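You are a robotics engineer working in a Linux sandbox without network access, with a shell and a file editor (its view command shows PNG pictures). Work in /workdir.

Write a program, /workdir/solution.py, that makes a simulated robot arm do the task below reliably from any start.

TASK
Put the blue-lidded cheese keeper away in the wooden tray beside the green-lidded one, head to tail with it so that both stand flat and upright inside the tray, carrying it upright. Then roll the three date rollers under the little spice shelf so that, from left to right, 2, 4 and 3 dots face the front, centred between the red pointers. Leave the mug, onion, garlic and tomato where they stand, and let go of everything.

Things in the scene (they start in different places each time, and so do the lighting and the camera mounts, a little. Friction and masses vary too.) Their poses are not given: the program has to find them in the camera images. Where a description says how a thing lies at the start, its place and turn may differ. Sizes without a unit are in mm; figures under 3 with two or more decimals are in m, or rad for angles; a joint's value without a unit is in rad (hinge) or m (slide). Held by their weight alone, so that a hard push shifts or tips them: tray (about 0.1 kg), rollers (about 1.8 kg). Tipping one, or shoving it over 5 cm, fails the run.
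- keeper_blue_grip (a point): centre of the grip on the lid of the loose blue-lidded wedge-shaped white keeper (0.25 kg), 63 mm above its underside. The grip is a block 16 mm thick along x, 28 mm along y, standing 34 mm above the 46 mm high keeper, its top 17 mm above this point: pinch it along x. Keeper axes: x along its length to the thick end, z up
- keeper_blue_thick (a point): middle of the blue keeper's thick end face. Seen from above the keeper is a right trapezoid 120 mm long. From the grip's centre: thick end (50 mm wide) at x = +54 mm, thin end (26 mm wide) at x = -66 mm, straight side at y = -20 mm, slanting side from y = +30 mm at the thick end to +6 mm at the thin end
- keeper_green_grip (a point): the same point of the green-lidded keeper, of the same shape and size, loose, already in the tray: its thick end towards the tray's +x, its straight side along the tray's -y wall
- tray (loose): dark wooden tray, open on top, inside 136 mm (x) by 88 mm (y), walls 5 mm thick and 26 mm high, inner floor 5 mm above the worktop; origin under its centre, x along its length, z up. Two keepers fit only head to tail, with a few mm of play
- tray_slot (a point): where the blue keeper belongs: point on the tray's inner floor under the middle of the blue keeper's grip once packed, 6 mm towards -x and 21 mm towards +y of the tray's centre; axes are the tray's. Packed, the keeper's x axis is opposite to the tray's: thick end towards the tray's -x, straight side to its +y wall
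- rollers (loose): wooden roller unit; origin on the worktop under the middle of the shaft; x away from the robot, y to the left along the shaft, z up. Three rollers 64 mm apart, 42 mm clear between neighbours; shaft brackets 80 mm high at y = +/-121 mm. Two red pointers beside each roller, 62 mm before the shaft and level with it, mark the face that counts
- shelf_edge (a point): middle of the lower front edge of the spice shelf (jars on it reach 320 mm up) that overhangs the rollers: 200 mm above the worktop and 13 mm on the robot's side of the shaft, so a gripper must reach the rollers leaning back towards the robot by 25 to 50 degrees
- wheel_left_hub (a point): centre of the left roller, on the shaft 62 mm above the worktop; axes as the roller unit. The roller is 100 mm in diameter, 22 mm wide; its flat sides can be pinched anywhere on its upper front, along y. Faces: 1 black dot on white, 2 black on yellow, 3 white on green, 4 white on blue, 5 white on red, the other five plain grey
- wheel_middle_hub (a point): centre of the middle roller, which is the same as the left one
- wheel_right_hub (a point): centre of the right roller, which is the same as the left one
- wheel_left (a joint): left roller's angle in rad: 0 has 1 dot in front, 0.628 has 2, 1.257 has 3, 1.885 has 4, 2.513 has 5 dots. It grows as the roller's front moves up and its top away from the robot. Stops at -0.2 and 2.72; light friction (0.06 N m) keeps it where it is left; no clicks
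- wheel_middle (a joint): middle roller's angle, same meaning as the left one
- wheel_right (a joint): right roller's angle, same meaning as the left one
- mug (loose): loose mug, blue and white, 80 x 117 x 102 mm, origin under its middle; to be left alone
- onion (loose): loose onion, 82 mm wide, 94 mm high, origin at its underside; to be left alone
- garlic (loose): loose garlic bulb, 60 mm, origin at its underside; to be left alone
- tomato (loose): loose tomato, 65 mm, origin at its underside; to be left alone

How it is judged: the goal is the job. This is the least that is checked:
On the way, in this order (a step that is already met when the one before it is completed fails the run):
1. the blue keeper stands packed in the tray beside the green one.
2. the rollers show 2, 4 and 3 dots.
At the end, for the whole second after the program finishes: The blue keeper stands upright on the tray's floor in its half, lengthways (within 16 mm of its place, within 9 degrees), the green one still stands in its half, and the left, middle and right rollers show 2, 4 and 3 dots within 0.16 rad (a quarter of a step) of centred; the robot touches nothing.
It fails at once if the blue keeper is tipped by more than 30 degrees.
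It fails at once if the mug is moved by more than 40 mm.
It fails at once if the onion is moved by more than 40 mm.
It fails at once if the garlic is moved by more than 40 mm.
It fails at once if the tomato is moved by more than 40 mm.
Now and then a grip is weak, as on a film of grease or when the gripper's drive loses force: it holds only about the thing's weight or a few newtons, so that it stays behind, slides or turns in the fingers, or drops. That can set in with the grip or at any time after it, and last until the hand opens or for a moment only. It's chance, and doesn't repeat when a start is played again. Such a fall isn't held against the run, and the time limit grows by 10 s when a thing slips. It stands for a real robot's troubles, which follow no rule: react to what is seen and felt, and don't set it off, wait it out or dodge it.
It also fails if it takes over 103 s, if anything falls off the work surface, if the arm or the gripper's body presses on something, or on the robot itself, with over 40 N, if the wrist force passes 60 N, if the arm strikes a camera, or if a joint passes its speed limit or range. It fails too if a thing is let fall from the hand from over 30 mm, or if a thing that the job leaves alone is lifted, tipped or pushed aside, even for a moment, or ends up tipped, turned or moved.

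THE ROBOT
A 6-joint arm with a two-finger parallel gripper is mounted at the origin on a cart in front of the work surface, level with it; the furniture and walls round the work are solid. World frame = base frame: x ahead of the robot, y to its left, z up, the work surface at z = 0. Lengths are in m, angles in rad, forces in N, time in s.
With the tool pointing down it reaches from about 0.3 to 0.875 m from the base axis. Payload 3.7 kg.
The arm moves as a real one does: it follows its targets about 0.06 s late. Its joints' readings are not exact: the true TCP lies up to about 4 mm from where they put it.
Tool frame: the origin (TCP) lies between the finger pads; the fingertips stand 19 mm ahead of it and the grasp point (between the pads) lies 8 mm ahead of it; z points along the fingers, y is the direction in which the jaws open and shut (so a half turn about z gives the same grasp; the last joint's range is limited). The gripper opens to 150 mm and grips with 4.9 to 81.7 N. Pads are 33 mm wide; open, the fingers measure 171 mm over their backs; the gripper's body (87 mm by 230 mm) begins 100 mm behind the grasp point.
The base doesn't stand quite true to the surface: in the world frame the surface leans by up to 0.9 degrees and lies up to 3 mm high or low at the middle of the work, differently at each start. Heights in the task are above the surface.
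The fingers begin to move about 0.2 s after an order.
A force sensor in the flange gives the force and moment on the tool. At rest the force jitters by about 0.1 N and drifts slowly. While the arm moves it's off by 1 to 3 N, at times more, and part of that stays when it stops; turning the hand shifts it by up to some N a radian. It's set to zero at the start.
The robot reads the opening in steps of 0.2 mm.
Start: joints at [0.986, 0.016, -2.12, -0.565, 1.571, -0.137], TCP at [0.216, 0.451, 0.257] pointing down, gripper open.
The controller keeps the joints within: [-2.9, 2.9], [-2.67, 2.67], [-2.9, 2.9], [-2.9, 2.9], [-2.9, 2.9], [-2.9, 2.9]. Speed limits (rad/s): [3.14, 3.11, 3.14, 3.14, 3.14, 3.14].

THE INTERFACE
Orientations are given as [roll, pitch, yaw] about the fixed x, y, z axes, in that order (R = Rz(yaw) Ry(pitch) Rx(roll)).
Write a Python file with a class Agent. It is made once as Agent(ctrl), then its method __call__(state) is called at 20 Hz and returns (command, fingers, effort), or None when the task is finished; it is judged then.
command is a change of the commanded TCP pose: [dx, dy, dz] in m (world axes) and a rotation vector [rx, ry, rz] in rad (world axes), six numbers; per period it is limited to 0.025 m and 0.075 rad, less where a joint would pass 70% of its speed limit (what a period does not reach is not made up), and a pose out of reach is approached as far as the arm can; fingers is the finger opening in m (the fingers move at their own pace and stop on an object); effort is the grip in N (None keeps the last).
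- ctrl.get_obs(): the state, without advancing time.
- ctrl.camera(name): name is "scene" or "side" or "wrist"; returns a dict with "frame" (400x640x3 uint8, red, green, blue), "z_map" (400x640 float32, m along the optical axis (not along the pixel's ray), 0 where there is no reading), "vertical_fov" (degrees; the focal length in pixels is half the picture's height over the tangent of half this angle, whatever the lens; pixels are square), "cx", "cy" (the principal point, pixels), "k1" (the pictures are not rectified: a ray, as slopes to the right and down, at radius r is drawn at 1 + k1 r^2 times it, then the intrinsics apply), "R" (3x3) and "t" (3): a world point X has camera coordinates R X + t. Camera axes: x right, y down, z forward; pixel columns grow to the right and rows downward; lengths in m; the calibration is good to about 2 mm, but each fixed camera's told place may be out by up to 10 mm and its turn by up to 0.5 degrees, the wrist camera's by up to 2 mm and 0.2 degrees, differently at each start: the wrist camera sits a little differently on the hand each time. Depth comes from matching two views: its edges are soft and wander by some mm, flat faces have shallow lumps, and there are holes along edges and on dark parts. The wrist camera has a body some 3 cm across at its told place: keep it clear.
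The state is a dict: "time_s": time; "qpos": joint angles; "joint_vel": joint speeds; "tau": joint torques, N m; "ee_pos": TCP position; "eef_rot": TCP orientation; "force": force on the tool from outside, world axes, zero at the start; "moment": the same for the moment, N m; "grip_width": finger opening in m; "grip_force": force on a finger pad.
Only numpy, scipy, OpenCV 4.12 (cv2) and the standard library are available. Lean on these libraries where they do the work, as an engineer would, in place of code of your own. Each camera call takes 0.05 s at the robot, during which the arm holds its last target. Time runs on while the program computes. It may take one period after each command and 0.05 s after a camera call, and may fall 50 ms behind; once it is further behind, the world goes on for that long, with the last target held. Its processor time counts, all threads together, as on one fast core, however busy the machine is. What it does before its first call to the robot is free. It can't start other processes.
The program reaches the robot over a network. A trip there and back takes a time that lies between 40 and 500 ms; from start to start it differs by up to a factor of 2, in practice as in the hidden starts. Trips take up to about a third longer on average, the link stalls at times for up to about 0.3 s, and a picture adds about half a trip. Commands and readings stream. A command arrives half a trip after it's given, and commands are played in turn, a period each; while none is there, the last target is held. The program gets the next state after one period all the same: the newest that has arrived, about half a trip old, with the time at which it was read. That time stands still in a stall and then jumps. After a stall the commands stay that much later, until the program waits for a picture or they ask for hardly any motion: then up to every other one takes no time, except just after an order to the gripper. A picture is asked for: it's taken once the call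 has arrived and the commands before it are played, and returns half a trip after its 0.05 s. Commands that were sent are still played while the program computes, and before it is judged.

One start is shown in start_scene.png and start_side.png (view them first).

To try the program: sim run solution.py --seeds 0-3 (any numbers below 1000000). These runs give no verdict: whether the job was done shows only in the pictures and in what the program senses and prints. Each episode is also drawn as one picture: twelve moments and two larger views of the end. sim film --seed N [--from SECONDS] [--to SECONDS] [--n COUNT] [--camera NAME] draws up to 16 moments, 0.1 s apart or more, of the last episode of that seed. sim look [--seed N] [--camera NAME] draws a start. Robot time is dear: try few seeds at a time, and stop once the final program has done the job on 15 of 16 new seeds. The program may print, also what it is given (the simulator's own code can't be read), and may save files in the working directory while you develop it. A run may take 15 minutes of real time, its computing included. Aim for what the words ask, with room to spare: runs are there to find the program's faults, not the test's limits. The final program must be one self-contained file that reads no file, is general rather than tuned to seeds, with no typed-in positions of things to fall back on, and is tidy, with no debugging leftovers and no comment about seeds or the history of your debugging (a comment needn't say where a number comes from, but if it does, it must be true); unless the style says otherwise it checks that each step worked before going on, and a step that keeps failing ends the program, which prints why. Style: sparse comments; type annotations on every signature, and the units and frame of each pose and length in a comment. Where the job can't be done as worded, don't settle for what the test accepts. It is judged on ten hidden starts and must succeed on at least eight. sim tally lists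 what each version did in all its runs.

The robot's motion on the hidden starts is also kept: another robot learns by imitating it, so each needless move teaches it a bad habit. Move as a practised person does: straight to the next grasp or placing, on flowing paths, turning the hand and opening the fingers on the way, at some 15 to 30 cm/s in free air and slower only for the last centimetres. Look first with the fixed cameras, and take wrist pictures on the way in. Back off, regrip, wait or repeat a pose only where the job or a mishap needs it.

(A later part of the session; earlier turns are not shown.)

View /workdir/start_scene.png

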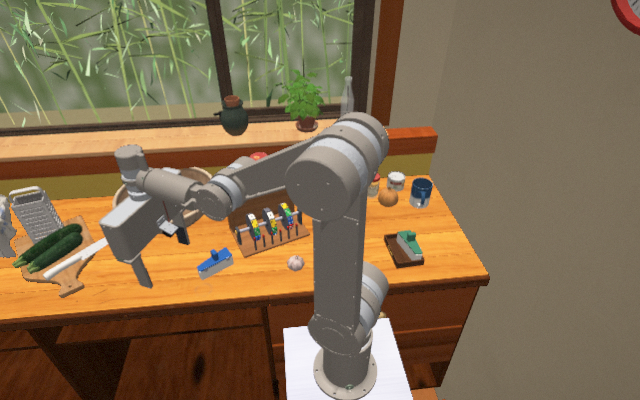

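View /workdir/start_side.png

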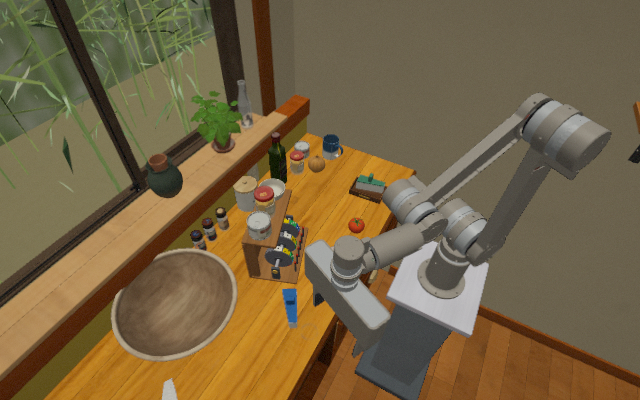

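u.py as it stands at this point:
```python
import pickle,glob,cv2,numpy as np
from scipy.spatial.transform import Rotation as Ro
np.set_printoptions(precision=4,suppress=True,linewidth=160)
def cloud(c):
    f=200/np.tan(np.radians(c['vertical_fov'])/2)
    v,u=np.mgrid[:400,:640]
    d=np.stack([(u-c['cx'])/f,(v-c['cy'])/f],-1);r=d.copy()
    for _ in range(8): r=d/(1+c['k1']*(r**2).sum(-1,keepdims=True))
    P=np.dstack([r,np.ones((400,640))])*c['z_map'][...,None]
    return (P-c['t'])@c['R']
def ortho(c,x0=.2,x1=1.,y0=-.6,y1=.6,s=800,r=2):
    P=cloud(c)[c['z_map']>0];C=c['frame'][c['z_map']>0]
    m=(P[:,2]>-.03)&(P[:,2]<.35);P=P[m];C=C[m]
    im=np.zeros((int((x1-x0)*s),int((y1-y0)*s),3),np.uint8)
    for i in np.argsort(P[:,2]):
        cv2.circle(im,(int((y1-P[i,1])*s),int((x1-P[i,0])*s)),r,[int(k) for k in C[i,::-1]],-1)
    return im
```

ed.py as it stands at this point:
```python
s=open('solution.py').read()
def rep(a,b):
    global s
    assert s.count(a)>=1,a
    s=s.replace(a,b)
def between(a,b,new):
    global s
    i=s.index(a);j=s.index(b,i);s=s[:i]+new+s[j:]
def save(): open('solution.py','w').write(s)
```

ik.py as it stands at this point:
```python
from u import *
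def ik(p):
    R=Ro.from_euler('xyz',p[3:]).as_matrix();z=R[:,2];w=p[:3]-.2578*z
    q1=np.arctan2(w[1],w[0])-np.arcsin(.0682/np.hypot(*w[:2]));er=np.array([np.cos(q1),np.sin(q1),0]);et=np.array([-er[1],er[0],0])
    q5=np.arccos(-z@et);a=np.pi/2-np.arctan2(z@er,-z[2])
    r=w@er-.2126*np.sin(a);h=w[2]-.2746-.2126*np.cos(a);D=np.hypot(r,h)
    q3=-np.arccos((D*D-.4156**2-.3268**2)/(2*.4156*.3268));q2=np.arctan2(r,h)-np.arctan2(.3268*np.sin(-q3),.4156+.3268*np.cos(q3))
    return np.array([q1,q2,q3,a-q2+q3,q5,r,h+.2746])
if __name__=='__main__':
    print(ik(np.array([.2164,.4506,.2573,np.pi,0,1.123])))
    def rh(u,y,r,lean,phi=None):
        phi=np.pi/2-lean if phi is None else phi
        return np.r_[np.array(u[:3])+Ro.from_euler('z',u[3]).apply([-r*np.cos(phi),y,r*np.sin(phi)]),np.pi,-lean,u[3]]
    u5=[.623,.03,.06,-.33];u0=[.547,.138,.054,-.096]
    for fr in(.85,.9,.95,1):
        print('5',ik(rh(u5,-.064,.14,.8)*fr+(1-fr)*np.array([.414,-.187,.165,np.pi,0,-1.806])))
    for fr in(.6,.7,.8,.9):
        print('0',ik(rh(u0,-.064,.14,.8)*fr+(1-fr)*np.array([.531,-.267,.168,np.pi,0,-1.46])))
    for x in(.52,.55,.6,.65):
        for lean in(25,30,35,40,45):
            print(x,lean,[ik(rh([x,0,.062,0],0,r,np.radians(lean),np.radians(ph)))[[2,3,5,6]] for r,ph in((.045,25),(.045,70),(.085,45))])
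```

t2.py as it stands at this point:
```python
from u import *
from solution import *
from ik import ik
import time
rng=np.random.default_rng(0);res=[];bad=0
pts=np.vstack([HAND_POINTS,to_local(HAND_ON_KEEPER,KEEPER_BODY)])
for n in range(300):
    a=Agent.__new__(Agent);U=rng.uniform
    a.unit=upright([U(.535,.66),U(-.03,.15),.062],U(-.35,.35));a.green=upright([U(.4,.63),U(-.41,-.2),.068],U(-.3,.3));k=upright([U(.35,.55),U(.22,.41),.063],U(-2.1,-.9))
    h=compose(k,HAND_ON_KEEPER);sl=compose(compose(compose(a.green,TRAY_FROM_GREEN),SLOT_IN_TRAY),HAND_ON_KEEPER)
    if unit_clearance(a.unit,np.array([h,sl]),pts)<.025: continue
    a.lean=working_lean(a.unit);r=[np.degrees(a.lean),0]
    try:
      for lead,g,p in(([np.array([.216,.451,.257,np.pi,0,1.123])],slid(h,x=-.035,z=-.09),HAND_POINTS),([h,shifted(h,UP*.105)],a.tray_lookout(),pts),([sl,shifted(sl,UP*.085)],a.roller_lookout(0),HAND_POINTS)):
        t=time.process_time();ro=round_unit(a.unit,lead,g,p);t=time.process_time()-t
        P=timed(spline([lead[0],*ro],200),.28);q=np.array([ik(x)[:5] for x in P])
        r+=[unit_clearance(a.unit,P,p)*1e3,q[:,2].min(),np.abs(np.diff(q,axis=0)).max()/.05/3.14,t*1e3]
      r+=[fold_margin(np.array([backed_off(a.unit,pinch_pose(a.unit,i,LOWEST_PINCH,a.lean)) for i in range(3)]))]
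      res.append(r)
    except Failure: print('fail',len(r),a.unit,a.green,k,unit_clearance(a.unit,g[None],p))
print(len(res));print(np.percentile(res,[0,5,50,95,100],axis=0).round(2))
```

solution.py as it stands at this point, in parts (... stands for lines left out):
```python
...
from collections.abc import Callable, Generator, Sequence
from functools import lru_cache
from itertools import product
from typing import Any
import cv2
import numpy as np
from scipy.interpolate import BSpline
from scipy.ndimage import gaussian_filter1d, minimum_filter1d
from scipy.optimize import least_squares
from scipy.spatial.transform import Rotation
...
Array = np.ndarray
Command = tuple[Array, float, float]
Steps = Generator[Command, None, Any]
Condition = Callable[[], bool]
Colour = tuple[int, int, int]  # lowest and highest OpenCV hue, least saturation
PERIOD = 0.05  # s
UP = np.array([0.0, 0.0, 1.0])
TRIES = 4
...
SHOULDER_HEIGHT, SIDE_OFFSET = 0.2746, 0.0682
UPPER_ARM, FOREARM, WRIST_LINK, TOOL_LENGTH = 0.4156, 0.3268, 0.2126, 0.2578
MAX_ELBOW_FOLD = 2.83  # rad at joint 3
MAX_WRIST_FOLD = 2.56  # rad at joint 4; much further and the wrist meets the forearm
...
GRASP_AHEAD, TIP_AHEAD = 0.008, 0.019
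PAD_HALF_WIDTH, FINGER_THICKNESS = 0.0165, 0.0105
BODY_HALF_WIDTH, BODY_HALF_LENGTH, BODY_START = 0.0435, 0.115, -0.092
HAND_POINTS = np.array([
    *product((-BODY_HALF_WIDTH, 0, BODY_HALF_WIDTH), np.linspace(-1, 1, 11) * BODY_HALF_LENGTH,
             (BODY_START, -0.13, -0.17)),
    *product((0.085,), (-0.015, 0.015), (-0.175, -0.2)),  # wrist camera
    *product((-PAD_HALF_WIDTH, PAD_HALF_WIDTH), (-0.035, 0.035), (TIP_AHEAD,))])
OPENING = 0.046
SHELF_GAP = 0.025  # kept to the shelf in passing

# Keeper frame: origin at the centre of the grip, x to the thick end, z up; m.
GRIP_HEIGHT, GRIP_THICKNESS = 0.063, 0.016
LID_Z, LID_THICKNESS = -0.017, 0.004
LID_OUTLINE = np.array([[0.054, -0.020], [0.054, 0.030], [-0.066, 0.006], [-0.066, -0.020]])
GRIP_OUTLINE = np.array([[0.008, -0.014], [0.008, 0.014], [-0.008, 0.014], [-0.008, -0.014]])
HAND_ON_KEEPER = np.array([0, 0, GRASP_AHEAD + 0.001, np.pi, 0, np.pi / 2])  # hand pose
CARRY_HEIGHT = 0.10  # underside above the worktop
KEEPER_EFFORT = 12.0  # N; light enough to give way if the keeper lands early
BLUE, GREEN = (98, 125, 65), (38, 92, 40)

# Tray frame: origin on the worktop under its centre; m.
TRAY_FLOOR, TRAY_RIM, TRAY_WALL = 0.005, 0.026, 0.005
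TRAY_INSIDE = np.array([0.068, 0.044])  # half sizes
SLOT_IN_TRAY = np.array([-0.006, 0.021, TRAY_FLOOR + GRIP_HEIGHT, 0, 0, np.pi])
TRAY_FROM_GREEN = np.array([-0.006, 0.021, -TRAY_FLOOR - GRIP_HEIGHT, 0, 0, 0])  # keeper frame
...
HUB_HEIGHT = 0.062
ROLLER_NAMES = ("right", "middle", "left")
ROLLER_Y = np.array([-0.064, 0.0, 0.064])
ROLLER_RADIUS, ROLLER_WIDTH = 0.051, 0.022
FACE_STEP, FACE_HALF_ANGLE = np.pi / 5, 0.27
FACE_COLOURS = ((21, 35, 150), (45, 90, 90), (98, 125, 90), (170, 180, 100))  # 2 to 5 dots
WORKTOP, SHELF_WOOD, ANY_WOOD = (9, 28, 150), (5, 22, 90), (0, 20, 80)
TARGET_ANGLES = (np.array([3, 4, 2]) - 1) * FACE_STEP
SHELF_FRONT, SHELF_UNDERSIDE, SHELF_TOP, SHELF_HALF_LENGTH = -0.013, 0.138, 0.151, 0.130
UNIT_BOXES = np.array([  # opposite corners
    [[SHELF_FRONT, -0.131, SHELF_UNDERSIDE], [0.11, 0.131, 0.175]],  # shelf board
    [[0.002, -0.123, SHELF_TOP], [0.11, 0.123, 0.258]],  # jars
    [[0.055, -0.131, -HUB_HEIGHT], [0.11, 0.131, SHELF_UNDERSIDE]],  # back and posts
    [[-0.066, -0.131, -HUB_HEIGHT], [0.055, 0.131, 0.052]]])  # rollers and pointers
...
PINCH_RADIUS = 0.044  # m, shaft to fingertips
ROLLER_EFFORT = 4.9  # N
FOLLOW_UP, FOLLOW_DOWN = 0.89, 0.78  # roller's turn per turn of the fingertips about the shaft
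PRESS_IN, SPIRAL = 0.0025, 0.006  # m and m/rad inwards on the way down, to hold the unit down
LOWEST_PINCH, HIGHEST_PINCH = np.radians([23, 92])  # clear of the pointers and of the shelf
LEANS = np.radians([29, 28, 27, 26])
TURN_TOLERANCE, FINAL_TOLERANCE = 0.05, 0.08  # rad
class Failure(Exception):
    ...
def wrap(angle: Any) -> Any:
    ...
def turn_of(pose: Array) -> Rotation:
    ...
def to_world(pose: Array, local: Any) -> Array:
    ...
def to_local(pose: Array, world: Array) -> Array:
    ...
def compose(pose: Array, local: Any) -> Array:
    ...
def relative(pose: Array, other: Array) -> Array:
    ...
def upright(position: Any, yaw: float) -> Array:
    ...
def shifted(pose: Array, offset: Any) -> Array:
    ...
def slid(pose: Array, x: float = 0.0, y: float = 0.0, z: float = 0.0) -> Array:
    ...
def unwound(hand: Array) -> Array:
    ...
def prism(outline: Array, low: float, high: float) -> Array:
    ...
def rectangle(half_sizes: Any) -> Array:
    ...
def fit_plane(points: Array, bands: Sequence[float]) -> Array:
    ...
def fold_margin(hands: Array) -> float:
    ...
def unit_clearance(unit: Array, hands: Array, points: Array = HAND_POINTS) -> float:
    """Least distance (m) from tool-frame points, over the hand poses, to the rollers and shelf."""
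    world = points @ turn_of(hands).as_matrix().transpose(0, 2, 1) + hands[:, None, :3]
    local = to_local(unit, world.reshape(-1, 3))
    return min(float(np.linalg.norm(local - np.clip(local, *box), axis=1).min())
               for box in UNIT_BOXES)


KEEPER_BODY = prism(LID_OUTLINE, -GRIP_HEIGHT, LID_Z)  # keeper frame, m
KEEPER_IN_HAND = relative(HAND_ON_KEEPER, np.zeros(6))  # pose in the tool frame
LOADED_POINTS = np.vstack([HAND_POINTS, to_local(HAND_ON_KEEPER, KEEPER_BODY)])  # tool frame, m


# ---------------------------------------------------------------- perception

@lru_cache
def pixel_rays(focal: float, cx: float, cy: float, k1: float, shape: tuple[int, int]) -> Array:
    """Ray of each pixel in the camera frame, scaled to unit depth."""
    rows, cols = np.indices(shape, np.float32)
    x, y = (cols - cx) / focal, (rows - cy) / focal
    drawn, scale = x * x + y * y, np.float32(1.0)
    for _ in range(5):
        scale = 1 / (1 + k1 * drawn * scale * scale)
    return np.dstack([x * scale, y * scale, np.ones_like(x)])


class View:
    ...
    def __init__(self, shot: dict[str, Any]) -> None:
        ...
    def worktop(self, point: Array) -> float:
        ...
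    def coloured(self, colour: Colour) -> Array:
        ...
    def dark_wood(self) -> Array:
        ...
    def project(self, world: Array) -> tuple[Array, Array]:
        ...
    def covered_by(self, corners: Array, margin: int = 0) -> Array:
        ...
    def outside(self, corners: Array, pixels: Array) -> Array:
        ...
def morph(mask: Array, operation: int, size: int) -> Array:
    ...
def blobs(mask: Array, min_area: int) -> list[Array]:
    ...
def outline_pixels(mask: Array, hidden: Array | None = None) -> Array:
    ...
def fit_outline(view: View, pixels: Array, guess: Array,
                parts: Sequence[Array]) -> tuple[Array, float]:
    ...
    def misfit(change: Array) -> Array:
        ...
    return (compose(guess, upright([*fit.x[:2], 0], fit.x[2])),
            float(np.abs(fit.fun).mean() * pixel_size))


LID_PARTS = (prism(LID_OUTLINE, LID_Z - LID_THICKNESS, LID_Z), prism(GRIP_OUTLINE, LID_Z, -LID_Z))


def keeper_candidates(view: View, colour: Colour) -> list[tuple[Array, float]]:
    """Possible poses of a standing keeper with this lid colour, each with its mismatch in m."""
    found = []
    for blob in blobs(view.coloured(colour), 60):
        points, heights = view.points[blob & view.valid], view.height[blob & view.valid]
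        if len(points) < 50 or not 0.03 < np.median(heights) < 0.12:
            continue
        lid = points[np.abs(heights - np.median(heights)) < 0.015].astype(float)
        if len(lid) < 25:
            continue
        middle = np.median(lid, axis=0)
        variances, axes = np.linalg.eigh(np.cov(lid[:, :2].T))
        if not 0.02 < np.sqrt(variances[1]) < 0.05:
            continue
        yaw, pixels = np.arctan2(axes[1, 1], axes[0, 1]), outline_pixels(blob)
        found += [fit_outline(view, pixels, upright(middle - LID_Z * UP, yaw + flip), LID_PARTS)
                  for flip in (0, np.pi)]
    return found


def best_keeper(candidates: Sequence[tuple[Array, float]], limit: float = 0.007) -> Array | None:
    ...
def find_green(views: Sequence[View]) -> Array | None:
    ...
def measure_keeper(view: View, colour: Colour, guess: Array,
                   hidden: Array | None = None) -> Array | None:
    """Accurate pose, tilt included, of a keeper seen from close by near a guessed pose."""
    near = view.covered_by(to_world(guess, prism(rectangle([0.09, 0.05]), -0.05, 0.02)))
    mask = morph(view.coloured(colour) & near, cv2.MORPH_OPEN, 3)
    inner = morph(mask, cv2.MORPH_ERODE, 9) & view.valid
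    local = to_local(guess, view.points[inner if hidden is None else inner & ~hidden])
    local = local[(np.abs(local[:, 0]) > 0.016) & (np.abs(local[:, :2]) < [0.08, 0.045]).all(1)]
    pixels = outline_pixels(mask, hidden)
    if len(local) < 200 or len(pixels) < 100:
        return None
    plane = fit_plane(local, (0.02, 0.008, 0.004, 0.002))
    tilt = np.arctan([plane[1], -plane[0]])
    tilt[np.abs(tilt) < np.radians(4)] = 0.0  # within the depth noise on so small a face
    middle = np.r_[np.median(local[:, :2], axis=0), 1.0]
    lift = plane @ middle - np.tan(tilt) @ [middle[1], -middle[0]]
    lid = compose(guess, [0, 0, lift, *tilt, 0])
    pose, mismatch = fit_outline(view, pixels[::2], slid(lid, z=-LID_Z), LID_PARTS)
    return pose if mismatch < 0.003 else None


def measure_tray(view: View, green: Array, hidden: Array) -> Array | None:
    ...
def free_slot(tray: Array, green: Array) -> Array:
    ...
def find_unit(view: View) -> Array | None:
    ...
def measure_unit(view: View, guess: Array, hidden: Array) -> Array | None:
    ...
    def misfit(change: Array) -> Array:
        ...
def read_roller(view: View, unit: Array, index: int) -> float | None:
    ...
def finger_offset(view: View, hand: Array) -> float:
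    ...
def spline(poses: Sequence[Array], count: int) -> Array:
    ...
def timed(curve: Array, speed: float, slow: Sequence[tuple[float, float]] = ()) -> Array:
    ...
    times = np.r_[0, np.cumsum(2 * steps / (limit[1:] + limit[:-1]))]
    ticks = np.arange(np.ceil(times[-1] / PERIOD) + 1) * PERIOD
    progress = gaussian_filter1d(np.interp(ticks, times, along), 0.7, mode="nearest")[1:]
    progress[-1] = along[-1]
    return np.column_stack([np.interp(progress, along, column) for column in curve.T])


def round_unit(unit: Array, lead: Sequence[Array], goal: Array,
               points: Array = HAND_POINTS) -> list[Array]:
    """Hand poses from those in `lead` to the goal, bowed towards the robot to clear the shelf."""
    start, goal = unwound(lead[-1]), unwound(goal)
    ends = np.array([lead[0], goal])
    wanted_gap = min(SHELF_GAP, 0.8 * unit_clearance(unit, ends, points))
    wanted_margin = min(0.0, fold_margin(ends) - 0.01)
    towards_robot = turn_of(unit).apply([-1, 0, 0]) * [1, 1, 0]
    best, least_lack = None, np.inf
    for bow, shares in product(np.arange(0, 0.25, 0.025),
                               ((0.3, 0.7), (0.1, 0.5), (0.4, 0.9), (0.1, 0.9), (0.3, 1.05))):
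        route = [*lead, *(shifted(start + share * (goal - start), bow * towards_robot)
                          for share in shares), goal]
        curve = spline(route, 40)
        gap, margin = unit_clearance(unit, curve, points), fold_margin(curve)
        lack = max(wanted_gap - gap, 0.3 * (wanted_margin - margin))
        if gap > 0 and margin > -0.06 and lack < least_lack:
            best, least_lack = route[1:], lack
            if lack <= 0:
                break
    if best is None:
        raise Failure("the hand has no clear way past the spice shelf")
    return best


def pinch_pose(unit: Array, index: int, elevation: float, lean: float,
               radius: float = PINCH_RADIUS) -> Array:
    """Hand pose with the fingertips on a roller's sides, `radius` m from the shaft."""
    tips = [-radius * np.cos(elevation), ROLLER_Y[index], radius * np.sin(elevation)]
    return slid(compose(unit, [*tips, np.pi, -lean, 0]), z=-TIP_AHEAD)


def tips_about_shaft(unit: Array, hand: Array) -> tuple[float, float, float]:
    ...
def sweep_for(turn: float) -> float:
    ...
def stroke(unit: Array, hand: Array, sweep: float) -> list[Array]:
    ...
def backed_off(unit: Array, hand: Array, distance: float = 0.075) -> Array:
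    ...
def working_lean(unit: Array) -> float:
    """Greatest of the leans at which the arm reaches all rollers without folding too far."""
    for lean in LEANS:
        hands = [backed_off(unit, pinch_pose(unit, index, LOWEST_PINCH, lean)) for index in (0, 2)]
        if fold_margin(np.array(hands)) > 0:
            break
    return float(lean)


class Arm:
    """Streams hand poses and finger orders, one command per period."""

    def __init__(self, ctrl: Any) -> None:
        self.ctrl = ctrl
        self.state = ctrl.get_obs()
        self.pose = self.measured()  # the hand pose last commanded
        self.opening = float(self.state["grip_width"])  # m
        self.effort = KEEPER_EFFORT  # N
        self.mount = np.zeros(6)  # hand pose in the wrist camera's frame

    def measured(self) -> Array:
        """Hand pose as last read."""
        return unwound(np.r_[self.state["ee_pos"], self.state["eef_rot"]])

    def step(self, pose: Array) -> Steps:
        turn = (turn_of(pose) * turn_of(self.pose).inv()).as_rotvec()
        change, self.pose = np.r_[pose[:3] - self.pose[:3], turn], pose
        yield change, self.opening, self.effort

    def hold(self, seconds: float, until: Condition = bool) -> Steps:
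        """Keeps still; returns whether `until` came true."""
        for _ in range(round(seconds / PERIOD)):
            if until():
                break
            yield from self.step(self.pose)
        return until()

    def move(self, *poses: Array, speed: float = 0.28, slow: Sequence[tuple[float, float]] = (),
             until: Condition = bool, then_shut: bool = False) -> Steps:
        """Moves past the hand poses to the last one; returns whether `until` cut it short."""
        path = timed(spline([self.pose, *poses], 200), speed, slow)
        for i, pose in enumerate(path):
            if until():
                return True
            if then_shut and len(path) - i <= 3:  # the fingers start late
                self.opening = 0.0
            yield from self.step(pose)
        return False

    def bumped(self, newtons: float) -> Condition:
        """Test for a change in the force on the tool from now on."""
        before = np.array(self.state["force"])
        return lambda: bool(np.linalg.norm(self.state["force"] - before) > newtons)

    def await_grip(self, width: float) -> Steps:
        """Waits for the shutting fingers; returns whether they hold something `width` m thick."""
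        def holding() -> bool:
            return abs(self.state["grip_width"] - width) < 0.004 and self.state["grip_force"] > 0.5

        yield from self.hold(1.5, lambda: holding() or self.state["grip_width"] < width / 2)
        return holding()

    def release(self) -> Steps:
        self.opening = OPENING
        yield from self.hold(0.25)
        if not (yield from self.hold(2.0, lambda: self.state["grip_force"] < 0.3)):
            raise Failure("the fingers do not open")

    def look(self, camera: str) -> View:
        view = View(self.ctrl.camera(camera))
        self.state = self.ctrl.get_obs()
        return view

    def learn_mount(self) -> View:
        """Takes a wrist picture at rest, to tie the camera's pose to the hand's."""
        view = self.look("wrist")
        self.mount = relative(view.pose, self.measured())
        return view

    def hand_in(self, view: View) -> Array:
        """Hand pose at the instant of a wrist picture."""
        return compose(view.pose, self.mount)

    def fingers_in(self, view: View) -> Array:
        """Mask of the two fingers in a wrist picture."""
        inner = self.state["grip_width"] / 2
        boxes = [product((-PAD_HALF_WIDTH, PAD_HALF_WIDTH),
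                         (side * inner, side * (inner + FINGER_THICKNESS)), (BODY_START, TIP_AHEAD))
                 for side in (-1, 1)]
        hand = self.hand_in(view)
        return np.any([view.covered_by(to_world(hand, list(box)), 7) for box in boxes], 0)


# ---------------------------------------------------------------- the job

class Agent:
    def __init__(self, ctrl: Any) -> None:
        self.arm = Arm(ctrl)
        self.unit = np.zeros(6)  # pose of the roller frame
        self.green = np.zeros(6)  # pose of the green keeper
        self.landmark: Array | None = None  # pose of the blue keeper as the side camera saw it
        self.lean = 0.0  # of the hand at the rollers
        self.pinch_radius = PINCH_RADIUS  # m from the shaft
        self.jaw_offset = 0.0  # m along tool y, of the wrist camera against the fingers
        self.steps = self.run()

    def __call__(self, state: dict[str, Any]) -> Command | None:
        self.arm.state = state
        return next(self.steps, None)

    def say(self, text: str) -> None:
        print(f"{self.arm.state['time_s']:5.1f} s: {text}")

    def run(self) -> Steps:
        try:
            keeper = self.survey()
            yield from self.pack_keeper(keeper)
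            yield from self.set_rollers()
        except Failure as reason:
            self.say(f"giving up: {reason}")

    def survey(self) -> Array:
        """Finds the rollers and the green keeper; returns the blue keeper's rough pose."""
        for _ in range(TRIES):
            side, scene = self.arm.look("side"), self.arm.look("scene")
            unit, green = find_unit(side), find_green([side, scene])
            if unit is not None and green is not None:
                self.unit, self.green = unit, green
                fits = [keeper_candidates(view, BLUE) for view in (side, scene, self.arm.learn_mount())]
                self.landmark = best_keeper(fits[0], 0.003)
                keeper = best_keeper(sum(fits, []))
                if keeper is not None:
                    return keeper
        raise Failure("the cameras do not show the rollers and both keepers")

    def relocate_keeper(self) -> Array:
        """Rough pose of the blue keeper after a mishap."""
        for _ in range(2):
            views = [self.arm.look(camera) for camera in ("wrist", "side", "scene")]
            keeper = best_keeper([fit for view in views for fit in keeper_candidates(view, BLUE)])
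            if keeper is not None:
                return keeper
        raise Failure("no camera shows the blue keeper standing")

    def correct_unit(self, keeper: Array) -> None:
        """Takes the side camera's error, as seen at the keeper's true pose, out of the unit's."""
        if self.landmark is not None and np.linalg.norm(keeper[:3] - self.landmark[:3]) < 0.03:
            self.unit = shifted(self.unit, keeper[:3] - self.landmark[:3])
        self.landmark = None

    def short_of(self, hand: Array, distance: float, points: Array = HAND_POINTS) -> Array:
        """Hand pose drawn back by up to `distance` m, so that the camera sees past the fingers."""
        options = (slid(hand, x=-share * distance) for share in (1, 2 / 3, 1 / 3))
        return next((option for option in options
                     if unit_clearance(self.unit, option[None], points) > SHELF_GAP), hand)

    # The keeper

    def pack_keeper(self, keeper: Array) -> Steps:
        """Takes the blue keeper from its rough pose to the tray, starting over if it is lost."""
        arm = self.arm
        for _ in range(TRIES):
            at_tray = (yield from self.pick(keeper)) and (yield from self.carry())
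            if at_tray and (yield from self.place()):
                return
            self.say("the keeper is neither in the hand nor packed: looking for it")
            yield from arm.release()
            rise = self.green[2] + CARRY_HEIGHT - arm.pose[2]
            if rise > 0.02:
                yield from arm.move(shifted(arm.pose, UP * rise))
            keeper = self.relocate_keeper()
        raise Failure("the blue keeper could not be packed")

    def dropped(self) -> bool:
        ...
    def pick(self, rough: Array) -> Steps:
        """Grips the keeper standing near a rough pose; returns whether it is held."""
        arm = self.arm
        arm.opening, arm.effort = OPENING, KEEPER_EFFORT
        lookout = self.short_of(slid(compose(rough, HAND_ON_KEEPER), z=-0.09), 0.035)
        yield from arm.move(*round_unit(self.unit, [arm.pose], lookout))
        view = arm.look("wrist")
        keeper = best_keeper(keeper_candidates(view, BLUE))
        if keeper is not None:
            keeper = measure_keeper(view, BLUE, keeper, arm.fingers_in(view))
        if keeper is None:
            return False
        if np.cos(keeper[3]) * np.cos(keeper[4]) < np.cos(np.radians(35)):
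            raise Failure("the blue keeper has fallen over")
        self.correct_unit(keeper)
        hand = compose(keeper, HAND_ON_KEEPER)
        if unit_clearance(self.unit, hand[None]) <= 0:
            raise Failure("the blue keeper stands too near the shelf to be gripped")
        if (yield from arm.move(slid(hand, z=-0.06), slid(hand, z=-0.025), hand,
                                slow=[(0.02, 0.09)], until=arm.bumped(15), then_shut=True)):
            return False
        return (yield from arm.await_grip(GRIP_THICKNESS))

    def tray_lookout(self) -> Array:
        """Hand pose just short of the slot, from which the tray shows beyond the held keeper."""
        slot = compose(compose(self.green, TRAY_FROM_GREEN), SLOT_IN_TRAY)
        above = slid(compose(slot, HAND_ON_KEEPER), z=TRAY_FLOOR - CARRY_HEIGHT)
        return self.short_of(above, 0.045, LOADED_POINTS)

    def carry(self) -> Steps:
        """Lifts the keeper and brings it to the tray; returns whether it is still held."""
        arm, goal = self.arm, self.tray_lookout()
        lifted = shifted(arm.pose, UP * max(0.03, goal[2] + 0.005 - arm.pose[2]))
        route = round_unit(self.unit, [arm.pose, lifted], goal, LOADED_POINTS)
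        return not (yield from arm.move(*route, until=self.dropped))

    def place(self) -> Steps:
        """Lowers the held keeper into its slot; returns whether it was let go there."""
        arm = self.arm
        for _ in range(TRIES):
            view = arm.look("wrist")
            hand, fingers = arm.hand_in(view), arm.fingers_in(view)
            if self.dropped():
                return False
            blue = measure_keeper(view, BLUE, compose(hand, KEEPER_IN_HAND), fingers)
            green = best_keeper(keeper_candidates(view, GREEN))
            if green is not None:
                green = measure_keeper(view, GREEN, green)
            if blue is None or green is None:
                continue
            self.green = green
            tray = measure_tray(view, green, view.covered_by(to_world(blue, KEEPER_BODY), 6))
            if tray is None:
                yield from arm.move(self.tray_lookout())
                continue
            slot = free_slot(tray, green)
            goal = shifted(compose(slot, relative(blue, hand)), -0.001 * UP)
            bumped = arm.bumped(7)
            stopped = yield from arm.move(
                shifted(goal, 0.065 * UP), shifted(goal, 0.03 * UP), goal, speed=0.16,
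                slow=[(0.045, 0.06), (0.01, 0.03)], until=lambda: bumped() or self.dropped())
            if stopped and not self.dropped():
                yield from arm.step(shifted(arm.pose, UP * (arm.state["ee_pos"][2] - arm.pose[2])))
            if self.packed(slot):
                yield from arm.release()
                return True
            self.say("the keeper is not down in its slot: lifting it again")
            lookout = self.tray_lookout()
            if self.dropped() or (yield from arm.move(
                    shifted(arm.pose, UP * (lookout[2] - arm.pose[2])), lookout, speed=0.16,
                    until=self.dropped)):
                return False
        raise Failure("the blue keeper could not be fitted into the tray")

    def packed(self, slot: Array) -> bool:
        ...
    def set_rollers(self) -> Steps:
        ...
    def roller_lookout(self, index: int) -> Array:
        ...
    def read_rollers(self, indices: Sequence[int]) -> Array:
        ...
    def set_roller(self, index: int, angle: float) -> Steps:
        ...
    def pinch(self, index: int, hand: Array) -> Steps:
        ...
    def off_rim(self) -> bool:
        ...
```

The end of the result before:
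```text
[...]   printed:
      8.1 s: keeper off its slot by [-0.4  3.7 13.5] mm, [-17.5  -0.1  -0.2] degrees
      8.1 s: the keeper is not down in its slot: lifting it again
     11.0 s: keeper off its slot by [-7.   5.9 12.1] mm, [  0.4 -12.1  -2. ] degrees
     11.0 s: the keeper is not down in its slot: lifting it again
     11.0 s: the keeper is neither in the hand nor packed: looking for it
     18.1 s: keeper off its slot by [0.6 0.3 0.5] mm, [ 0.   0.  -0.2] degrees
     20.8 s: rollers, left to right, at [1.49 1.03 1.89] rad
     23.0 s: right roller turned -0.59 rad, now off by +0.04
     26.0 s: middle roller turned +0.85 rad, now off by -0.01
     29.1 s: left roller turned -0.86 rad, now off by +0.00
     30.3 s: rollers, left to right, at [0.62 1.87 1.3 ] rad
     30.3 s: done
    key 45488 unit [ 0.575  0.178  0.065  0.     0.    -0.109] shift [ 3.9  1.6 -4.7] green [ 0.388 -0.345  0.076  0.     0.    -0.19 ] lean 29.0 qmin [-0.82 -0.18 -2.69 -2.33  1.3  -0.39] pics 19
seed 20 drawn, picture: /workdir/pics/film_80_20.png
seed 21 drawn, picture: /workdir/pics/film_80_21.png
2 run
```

```bash
cd /workdir; cat > sv2.py <<'E'

import pickle
class Agent(Agent):
    def run(s):
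        S=[];cam=s.arm.ctrl.camera
        S=[cam(n) for n in('side','scene','wrist')]
        k=s.survey();print(s.unit.round(3),s.green.round(3),k.round(3))
        pickle.dump((S,s.unit,s.green,k),open('/workdir/d/s_%d.pkl'%round(S[0]['t'][0]*1e5),'wb'))
        return
        yield
E
cat solution.py sv2.py > dev_sv2.py; sim run dev_sv2.py --seeds 107,120,123,128 | grep -v -e peaks -e printed
cat > t8.py <<'E'
from u import *
from solution import *
ims=[]
for f in sorted(glob.glob('d/s_*')):
    S,u,g,k=pickle.load(open(f,'rb'));a=Agent.__new__(Agent);a.unit=u;a.green=g;a.lean=working_lean(u)
    h=compose(k,HAND_ON_KEEPER);sl=compose(compose(compose(g,TRAY_FROM_GREEN),SLOT_IN_TRAY),HAND_ON_KEEPER)
    print(f,relative(u,k),relative(u,sl),[round(1e3*unit_clearance(u,x[None],p)) for x,p in((h,HAND_POINTS),(slid(h,z=-.09),HAND_POINTS),(a.tray_lookout(),LOADED_POINTS),(sl,HAND_POINTS))])
    ims.append(ortho(S[0],.25,.85,-.5,.55,800))
cv2.imwrite('a.png',np.vstack([np.hstack(ims[:2]),np.hstack(ims[2:])]))
E
python3 t8.py
```

View /workdir/a.png

```text
seed 107: ran (2.68 s, 0.08 s of it while the program computed)
    [ 0.532 -0.003  0.062  0.     0.     0.096] [ 0.566 -0.375  0.07   0.     0.     0.267] [ 0.471  0.212  0.057  0.     0.    -1.42 ]
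seed 120: ran (3.08 s, 0.05 s of it while the program computed)
    [ 0.581  0.052  0.056  0.     0.    -0.061] [ 0.548 -0.193  0.064  0.     0.     0.18 ] [0.514 0.323 0.056 0.    0.    1.314]
seed 123: ran (2.73 s, 0.07 s of it while the program computed)
    [ 0.533 -0.038  0.065  0.     0.    -0.262] [ 0.521 -0.289  0.076  0.     0.    -0.107] [ 0.49   0.299  0.068  0.     0.    -1.424]
seed 128: ran (2.5 s, 0.05 s of it while the program computed)
    [0.533 0.15  0.056 0.    0.    0.209] [ 0.537 -0.243  0.062  0.     0.     0.18 ] [ 0.485  0.406  0.057  0.     0.    -1.732]
4 run
d/s_45274.pkl [ 0.0066  0.261   0.0008  0.      0.     -1.9416] [-0.088  -0.3424  0.0142  3.1416  0.     -1.6006] [7, 15, 128, 170]
d/s_47005.pkl [-0.1292  0.3143  0.0035  0.      0.     -1.1621] [ 0.0351 -0.2067  0.0205  3.1416  0.     -1.4159] [95, 102, 28, 21]
d/s_47442.pkl [-0.083   0.2665  0.0002  0.      0.      1.3751] [-0.0398 -0.2084  0.0174  3.1416  0.     -1.3296] [51, 54, 16, 8]
d/s_48424.pkl [-0.0397  0.2206 -0.0046  0.      0.     -1.5162] [-0.0207 -0.3336  0.0171  3.1416  0.     -1.4003] [0, 0, 100, 140]
```

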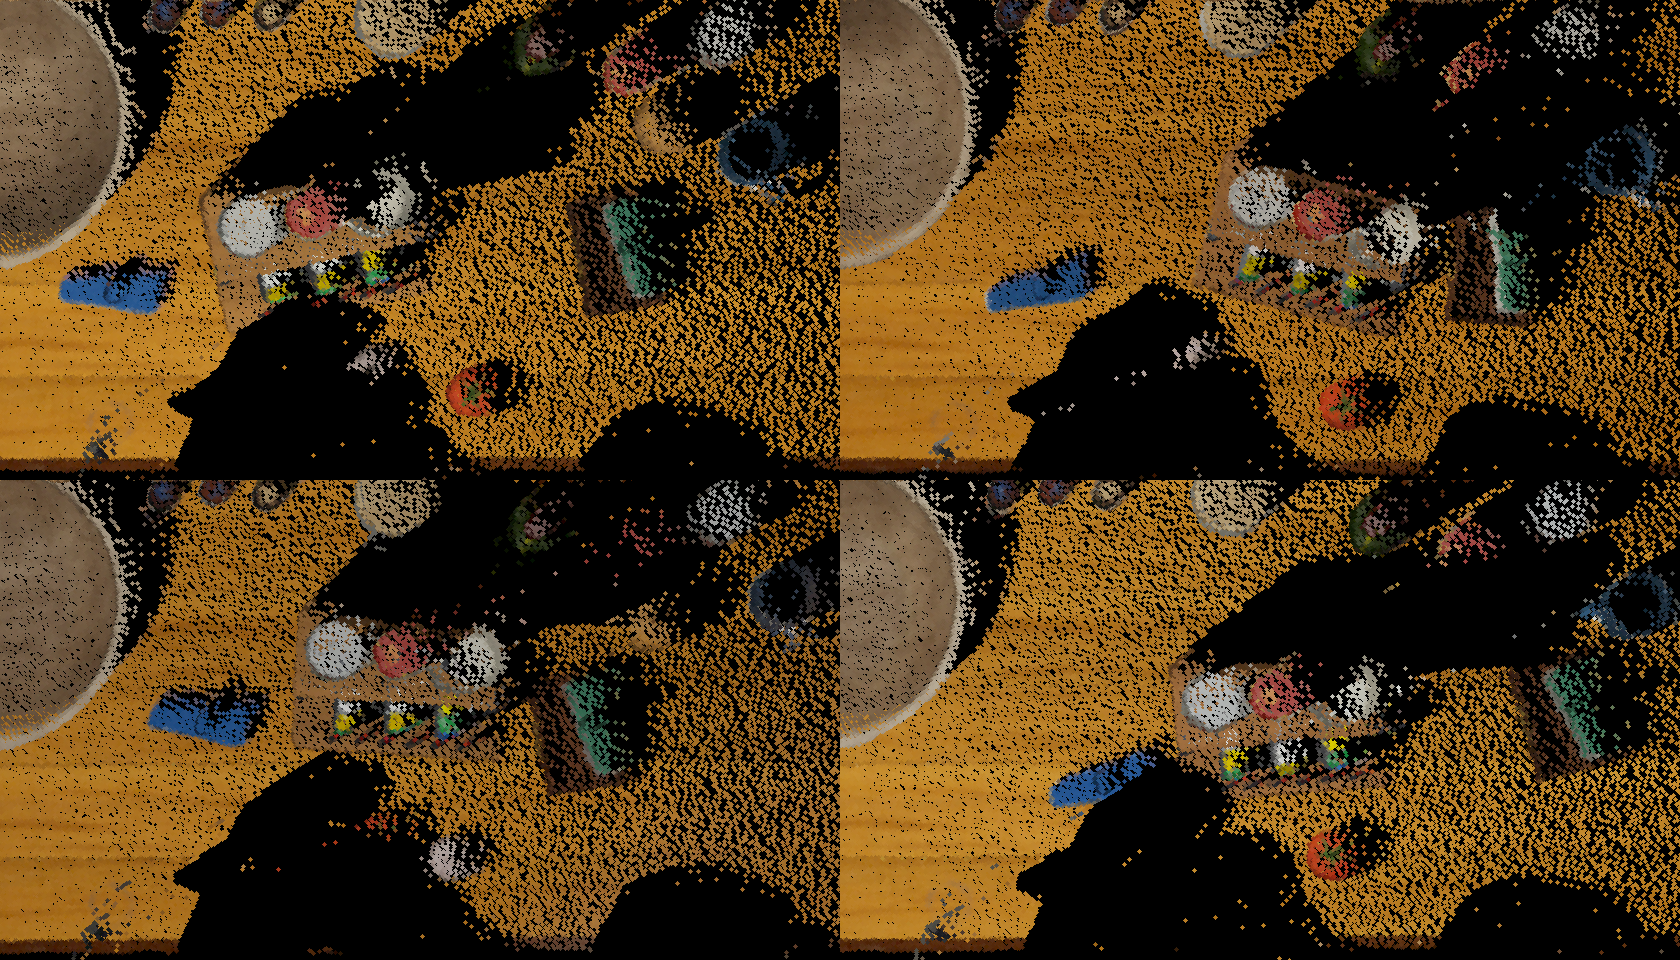

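```bash
cd /workdir; python3 - <<'E'
from ed import *
between("HAND_ON_KEEPER = ","CARRY_HEIGHT","GRIP_LEANS = np.radians([0, 8, -8, 15, -15, 22, 30, 38])  # towards the straight side, best first\n")
between("KEEPER_BODY = prism","\n\n# ---------------------------------------------------------------- perception",'''KEEPER_BODY = prism(LID_OUTLINE, -GRIP_HEIGHT, LID_Z)  # keeper frame, m


def keeper_grip(lean: float) -> Array:
    """Hand pose in the keeper frame, leaning about the jaws' axis, the pads clear of the lid."""
    height = 0.001 + 0.7 * PAD_HALF_WIDTH * abs(np.sin(lean))
    return slid(np.array([0, 0, height, np.pi, -lean, np.pi / 2]), z=-GRASP_AHEAD)


def loaded_points(lean: float) -> Array:
    """Points on the hand and on the keeper it holds; tool frame, m."""
    return np.vstack([HAND_POINTS, to_local(keeper_grip(lean), KEEPER_BODY)])
''')
rep("def keeper_candidates(view: View, colour: Colour) -> list[tuple[Array, float]]:","def keeper_candidates(view: View, colour: Colour,\n                      hidden: Array | None = None) -> list[tuple[Array, float]]:")
between("        yaw, pixels = np.arctan2(axes[1, 1]","    return found",'''        yaw, pixels = np.arctan2(axes[1, 1], axes[0, 1]), outline_pixels(blob, hidden)
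        if len(pixels) < 20:
            continue
        for flip in (0, np.pi):
            pose, mismatch = fit_outline(view, pixels, upright(middle - LID_Z * UP, yaw + flip), LID_PARTS)
            whole = cv2.contourArea(np.float32(view.project(to_world(pose, KEEPER_BODY[4:]))[0]))
            found.append((pose, mismatch + 0.006 * max(0.0, 0.85 - blob.sum() / whole)))
''')
rep('''    """Possible poses of a standing keeper with this lid colour, each with its mismatch in m."""''','''    """Possible poses of a standing keeper with this lid colour, each with its mismatch in m.

    A lid seen only in part counts as a worse match.
    """''')
between("    for bow, shares in product(","        curve = spline(route, 40)",'''    for bow, shape in product(np.arange(0, 0.28, 0.025), ROUTE_SHAPES):
        route = [*lead, *(shifted(start + share * (goal - start), depth * bow * towards_robot)
                          for share, depth in shape), goal]
''')
rep("def round_unit(",'''# Corners of a route past the shelf: (share of the way, share of the bow towards the robot).
ROUTE_SHAPES = (((0.3, 1), (0.7, 1)), ((0.1, 1), (0.5, 1)), ((0.4, 1), (0.9, 1)),
                ((0.1, 1), (0.9, 1)), ((0.2, 1), (1.05, 1), (1.05, 0.4)),
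                ((-0.1, 0.4), (-0.1, 1), (0.7, 1)))


def round_unit(''')
rep("def pinch_pose(",'''def grip_lean(unit: Array, keeper: Array, slot: Array) -> float:
    """Least lean of the hand that clears the shelf at the keeper's pose and at the slot's."""
    best, best_gap = None, 0.0
    for lean in GRIP_LEANS:
        grip = keeper_grip(lean)
        hands = np.array([shifted(compose(place, grip), UP * rise)
                          for place in (keeper, slot) for rise in np.linspace(0, CARRY_HEIGHT, 5)])
        gap = unit_clearance(unit, hands)
        if gap > best_gap and fold_margin(hands) > 0:
            best, best_gap = float(lean), gap
            if gap >= SHELF_GAP:
                break
    if best is None:
        raise Failure("the shelf leaves no room for the hand at the keeper or at the tray")
    return best


def pinch_pose(''')
between("    def short_of(","    # The keeper\n",'''    def clear_of_unit(self, hand: Array, offset: Array, points: Array = HAND_POINTS) -> Array:
        """Hand pose moved by as much of an offset (world axes, m) as the shelf allows."""
        options = (shifted(hand, share * offset) for share in (1, 0.75, 0.5, 0.25))
        return next((option for option in options
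                     if unit_clearance(self.unit, option[None], points) > SHELF_GAP), hand)

''')
between("        lookout = self.short_of(slid(compose(rough","        if keeper is not None:\n            keeper = measure",'''        above = slid(compose(rough, keeper_grip(grip_lean(self.unit, rough, self.rough_slot()))), z=-0.09)
        lookout = self.clear_of_unit(above, turn_of(above).apply([-0.035, 0, 0]))
        yield from arm.move(*round_unit(self.unit, [arm.pose], lookout))
        view = arm.look("wrist")
        fingers = arm.fingers_in(view)
        keeper = best_keeper(keeper_candidates(view, BLUE, fingers))
''')
rep("measure_keeper(view, BLUE, keeper, arm.fingers_in(view))\n        if keeper is None:","measure_keeper(view, BLUE, keeper, fingers)\n        if keeper is None or abs(wrap(keeper[5] - rough[5])) > 0.6:")
between("        hand = compose(keeper, HAND_ON_KEEPER)","        if (yield from arm.move(slid(hand, z=-0.06)",'''        self.grip_lean = grip_lean(self.unit, keeper, self.rough_slot())
        hand = compose(keeper, keeper_grip(self.grip_lean))
''')
between("    def tray_lookout","    def carry",'''    def rough_slot(self) -> Array:
        """Pose for the blue keeper, going by the green one alone."""
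        return compose(compose(self.green, TRAY_FROM_GREEN), SLOT_IN_TRAY)

    def tray_lookout(self) -> Array:
        """Hand pose just short of the slot, from which the tray shows beyond the held keeper."""
        slot = self.rough_slot()
        above = compose(slid(slot, z=CARRY_HEIGHT - TRAY_FLOOR), keeper_grip(self.grip_lean))
        short = turn_of(slot).apply([0, -0.045 - 0.1 * np.tan(self.grip_lean), 0])
        return self.clear_of_unit(above, short, loaded_points(self.grip_lean))

''')
rep("goal, LOADED_POINTS)","goal, loaded_points(self.grip_lean))")
between("            blue = measure_keeper(view, BLUE, compose(hand, KEEPER_IN_HAND)","            slot = free_slot",'''            in_hand = relative(keeper_grip(self.grip_lean), np.zeros(6))
            blue = measure_keeper(view, BLUE, compose(hand, in_hand), fingers)
            if blue is None:
                continue
            hidden = fingers | view.covered_by(to_world(blue, KEEPER_BODY), 6)
            green = measure_keeper(view, GREEN, self.green, hidden)
            if green is None:
                continue
            self.green = green
            tray = measure_tray(view, green, hidden)
            if tray is None:
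                yield from arm.move(self.tray_lookout())
                continue
''')
rep("slow=[(0.045, 0.06), (0.01, 0.03)], until=lambda: bumped() or self.dropped())","slow=[(0.05, 0.07), (0.027, 0.04), (0.006, 0.025)],\n                until=lambda: bumped() or self.dropped())")
rep("        self.lean = 0.0 ","        self.grip_lean = 0.0  # of the hand on the keeper\n        self.lean = 0.0 ")
rep("np.abs(local[:, :2]) < [0.08, 0.045]","np.abs(local[:, :2]) < [0.085, 0.05]")
rep("rectangle([0.09, 0.05]), -0.05, 0.02","rectangle([0.095, 0.06]), -0.05, 0.03")
save()
E
cat > t2.py <<'E'
from u import *
from solution import *
from ik import ik
import time
rng=np.random.default_rng(0);res=[];n=0
def plan(a,k):
    a.lean=working_lean(a.unit);a.grip_lean=grip_lean(a.unit,k,a.rough_slot());G=keeper_grip(a.grip_lean)
    h=compose(k,G);sl=compose(a.rough_slot(),G);ab=slid(h,z=-.09);r=[np.degrees(a.grip_lean),np.linalg.norm((a.tray_lookout()-sl)[:2])*1e3];a.r=r
    for lead,g,p in(([np.array([.216,.451,.257,np.pi,0,1.123])],a.clear_of_unit(ab,turn_of(ab).apply([-.035,0,0])),HAND_POINTS),([h,shifted(h,UP*.105)],a.tray_lookout(),loaded_points(a.grip_lean)),([sl,shifted(sl,UP*.085)],a.roller_lookout(0),HAND_POINTS)):
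        t=time.process_time();ro=round_unit(a.unit,lead,g,p);t=time.process_time()-t
        P=timed(spline([lead[0],*ro],200),.28);q=np.array([ik(x)[:5] for x in P])
        r+=[unit_clearance(a.unit,P,p)*1e3,q[:,2].min(),np.abs(np.diff(q,axis=0)).max()/.05/3.14,t*1e3]
    return r
for f in sorted(glob.glob('d/s_*')):
    S,u,g,k=pickle.load(open(f,'rb'));a=Agent.__new__(Agent);a.unit=u;a.green=g
    c=[keeper_candidates(View(s),BLUE) for s in S];k=best_keeper(sum(c,[]));print(k[5].round(2),[[round(x[1]*1e3,1) for x in y][:2] for y in c],np.round(plan(a,k),2))
def gap(u,p,pts):
    pts=np.vstack([pts*(1-t)+np.roll(pts,1,0)*t for t in np.linspace(0,1,8)]);L=to_local(u,to_world(p,np.c_[pts,0*pts[:,0]]))[:,:2]
    return np.linalg.norm(L-np.clip(L,[-.075,-.131],[.1,.131]),axis=1).min()
while n<400:
    a=Agent.__new__(Agent);U=rng.uniform
    a.unit=upright([U(.52,.66),U(-.04,.19),.062],U(-.35,.35));a.green=upright([U(.37,.62),U(-.43,-.15),.068],U(-.27,.27));k=upright([U(.33,.58),U(.2,.45),.063],U(-2.1,-.45))
    if gap(a.unit,k,LID_OUTLINE)<.03 or gap(a.unit,compose(a.green,TRAY_FROM_GREEN),rectangle([.073,.049]))<.03: continue
    n+=1;a.r=[]
    try: res.append(plan(a,k))
    except Failure: print('fail',len(a.r),a.r[:1],a.unit[[0,1,5]],relative(a.unit,a.rough_slot())[[0,1,5]],relative(a.unit,k)[[0,1,5]])
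res=np.array(res);print(len(res),np.unique(res[:,0].round(),return_counts=True));print(np.percentile(res,[0,2,10,50,95,100],axis=0).round(2))
E
OMP_NUM_THREADS=1 python3 t2.py
```

```text
-1.73 [[5.0, 1.3], [10.0, 11.0], [6.1, 1.8]] [ 22.    85.4   93.33  -2.32   0.32   2.18  19.71  -2.86   0.26 108.93  20.31  -2.77   0.34  12.53]
-1.43 [[4.5, 1.3], [10.1, 10.8], [4.4, 1.5]] [ -8.    15.47 101.1   -2.13   0.17   2.55  26.96  -2.6    0.29  82.5    7.18  -2.84   0.56 104.86]
-1.8 [[4.5, 1.1], [11.0, 11.8], [np.float64(5.2), np.float64(5.2)]] [ 0.    0.   47.5  -2.16  0.16  2.35 10.94 -2.51  0.26 68.74  7.71 -2.72  0.47 49.23]
Traceback (most recent call last):
  File "/workdir/t2.py", line 16, in <module>
    c=[keeper_candidates(View(s),BLUE) for s in S];k=best_keeper(sum(c,[]));print(k[5].round(2),[[round(x[1]*1e3,1) for x in y][:2] for y in c],np.round(plan(a,k),2))
                                                                                                                                                         ~~~~^^^^^
  File "/workdir/t2.py", line 10, in plan
    t=time.process_time();ro=round_unit(a.unit,lead,g,p);t=time.process_time()-t
                             ~~~~~~~~~~^^^^^^^^^^^^^^^^^
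  File "/workdir/solution.py", line 569, in round_unit
    raise Failure("the hand has no clear way past the spice shelf")
solution.Failure: the hand has no clear way past the spice shelf
```

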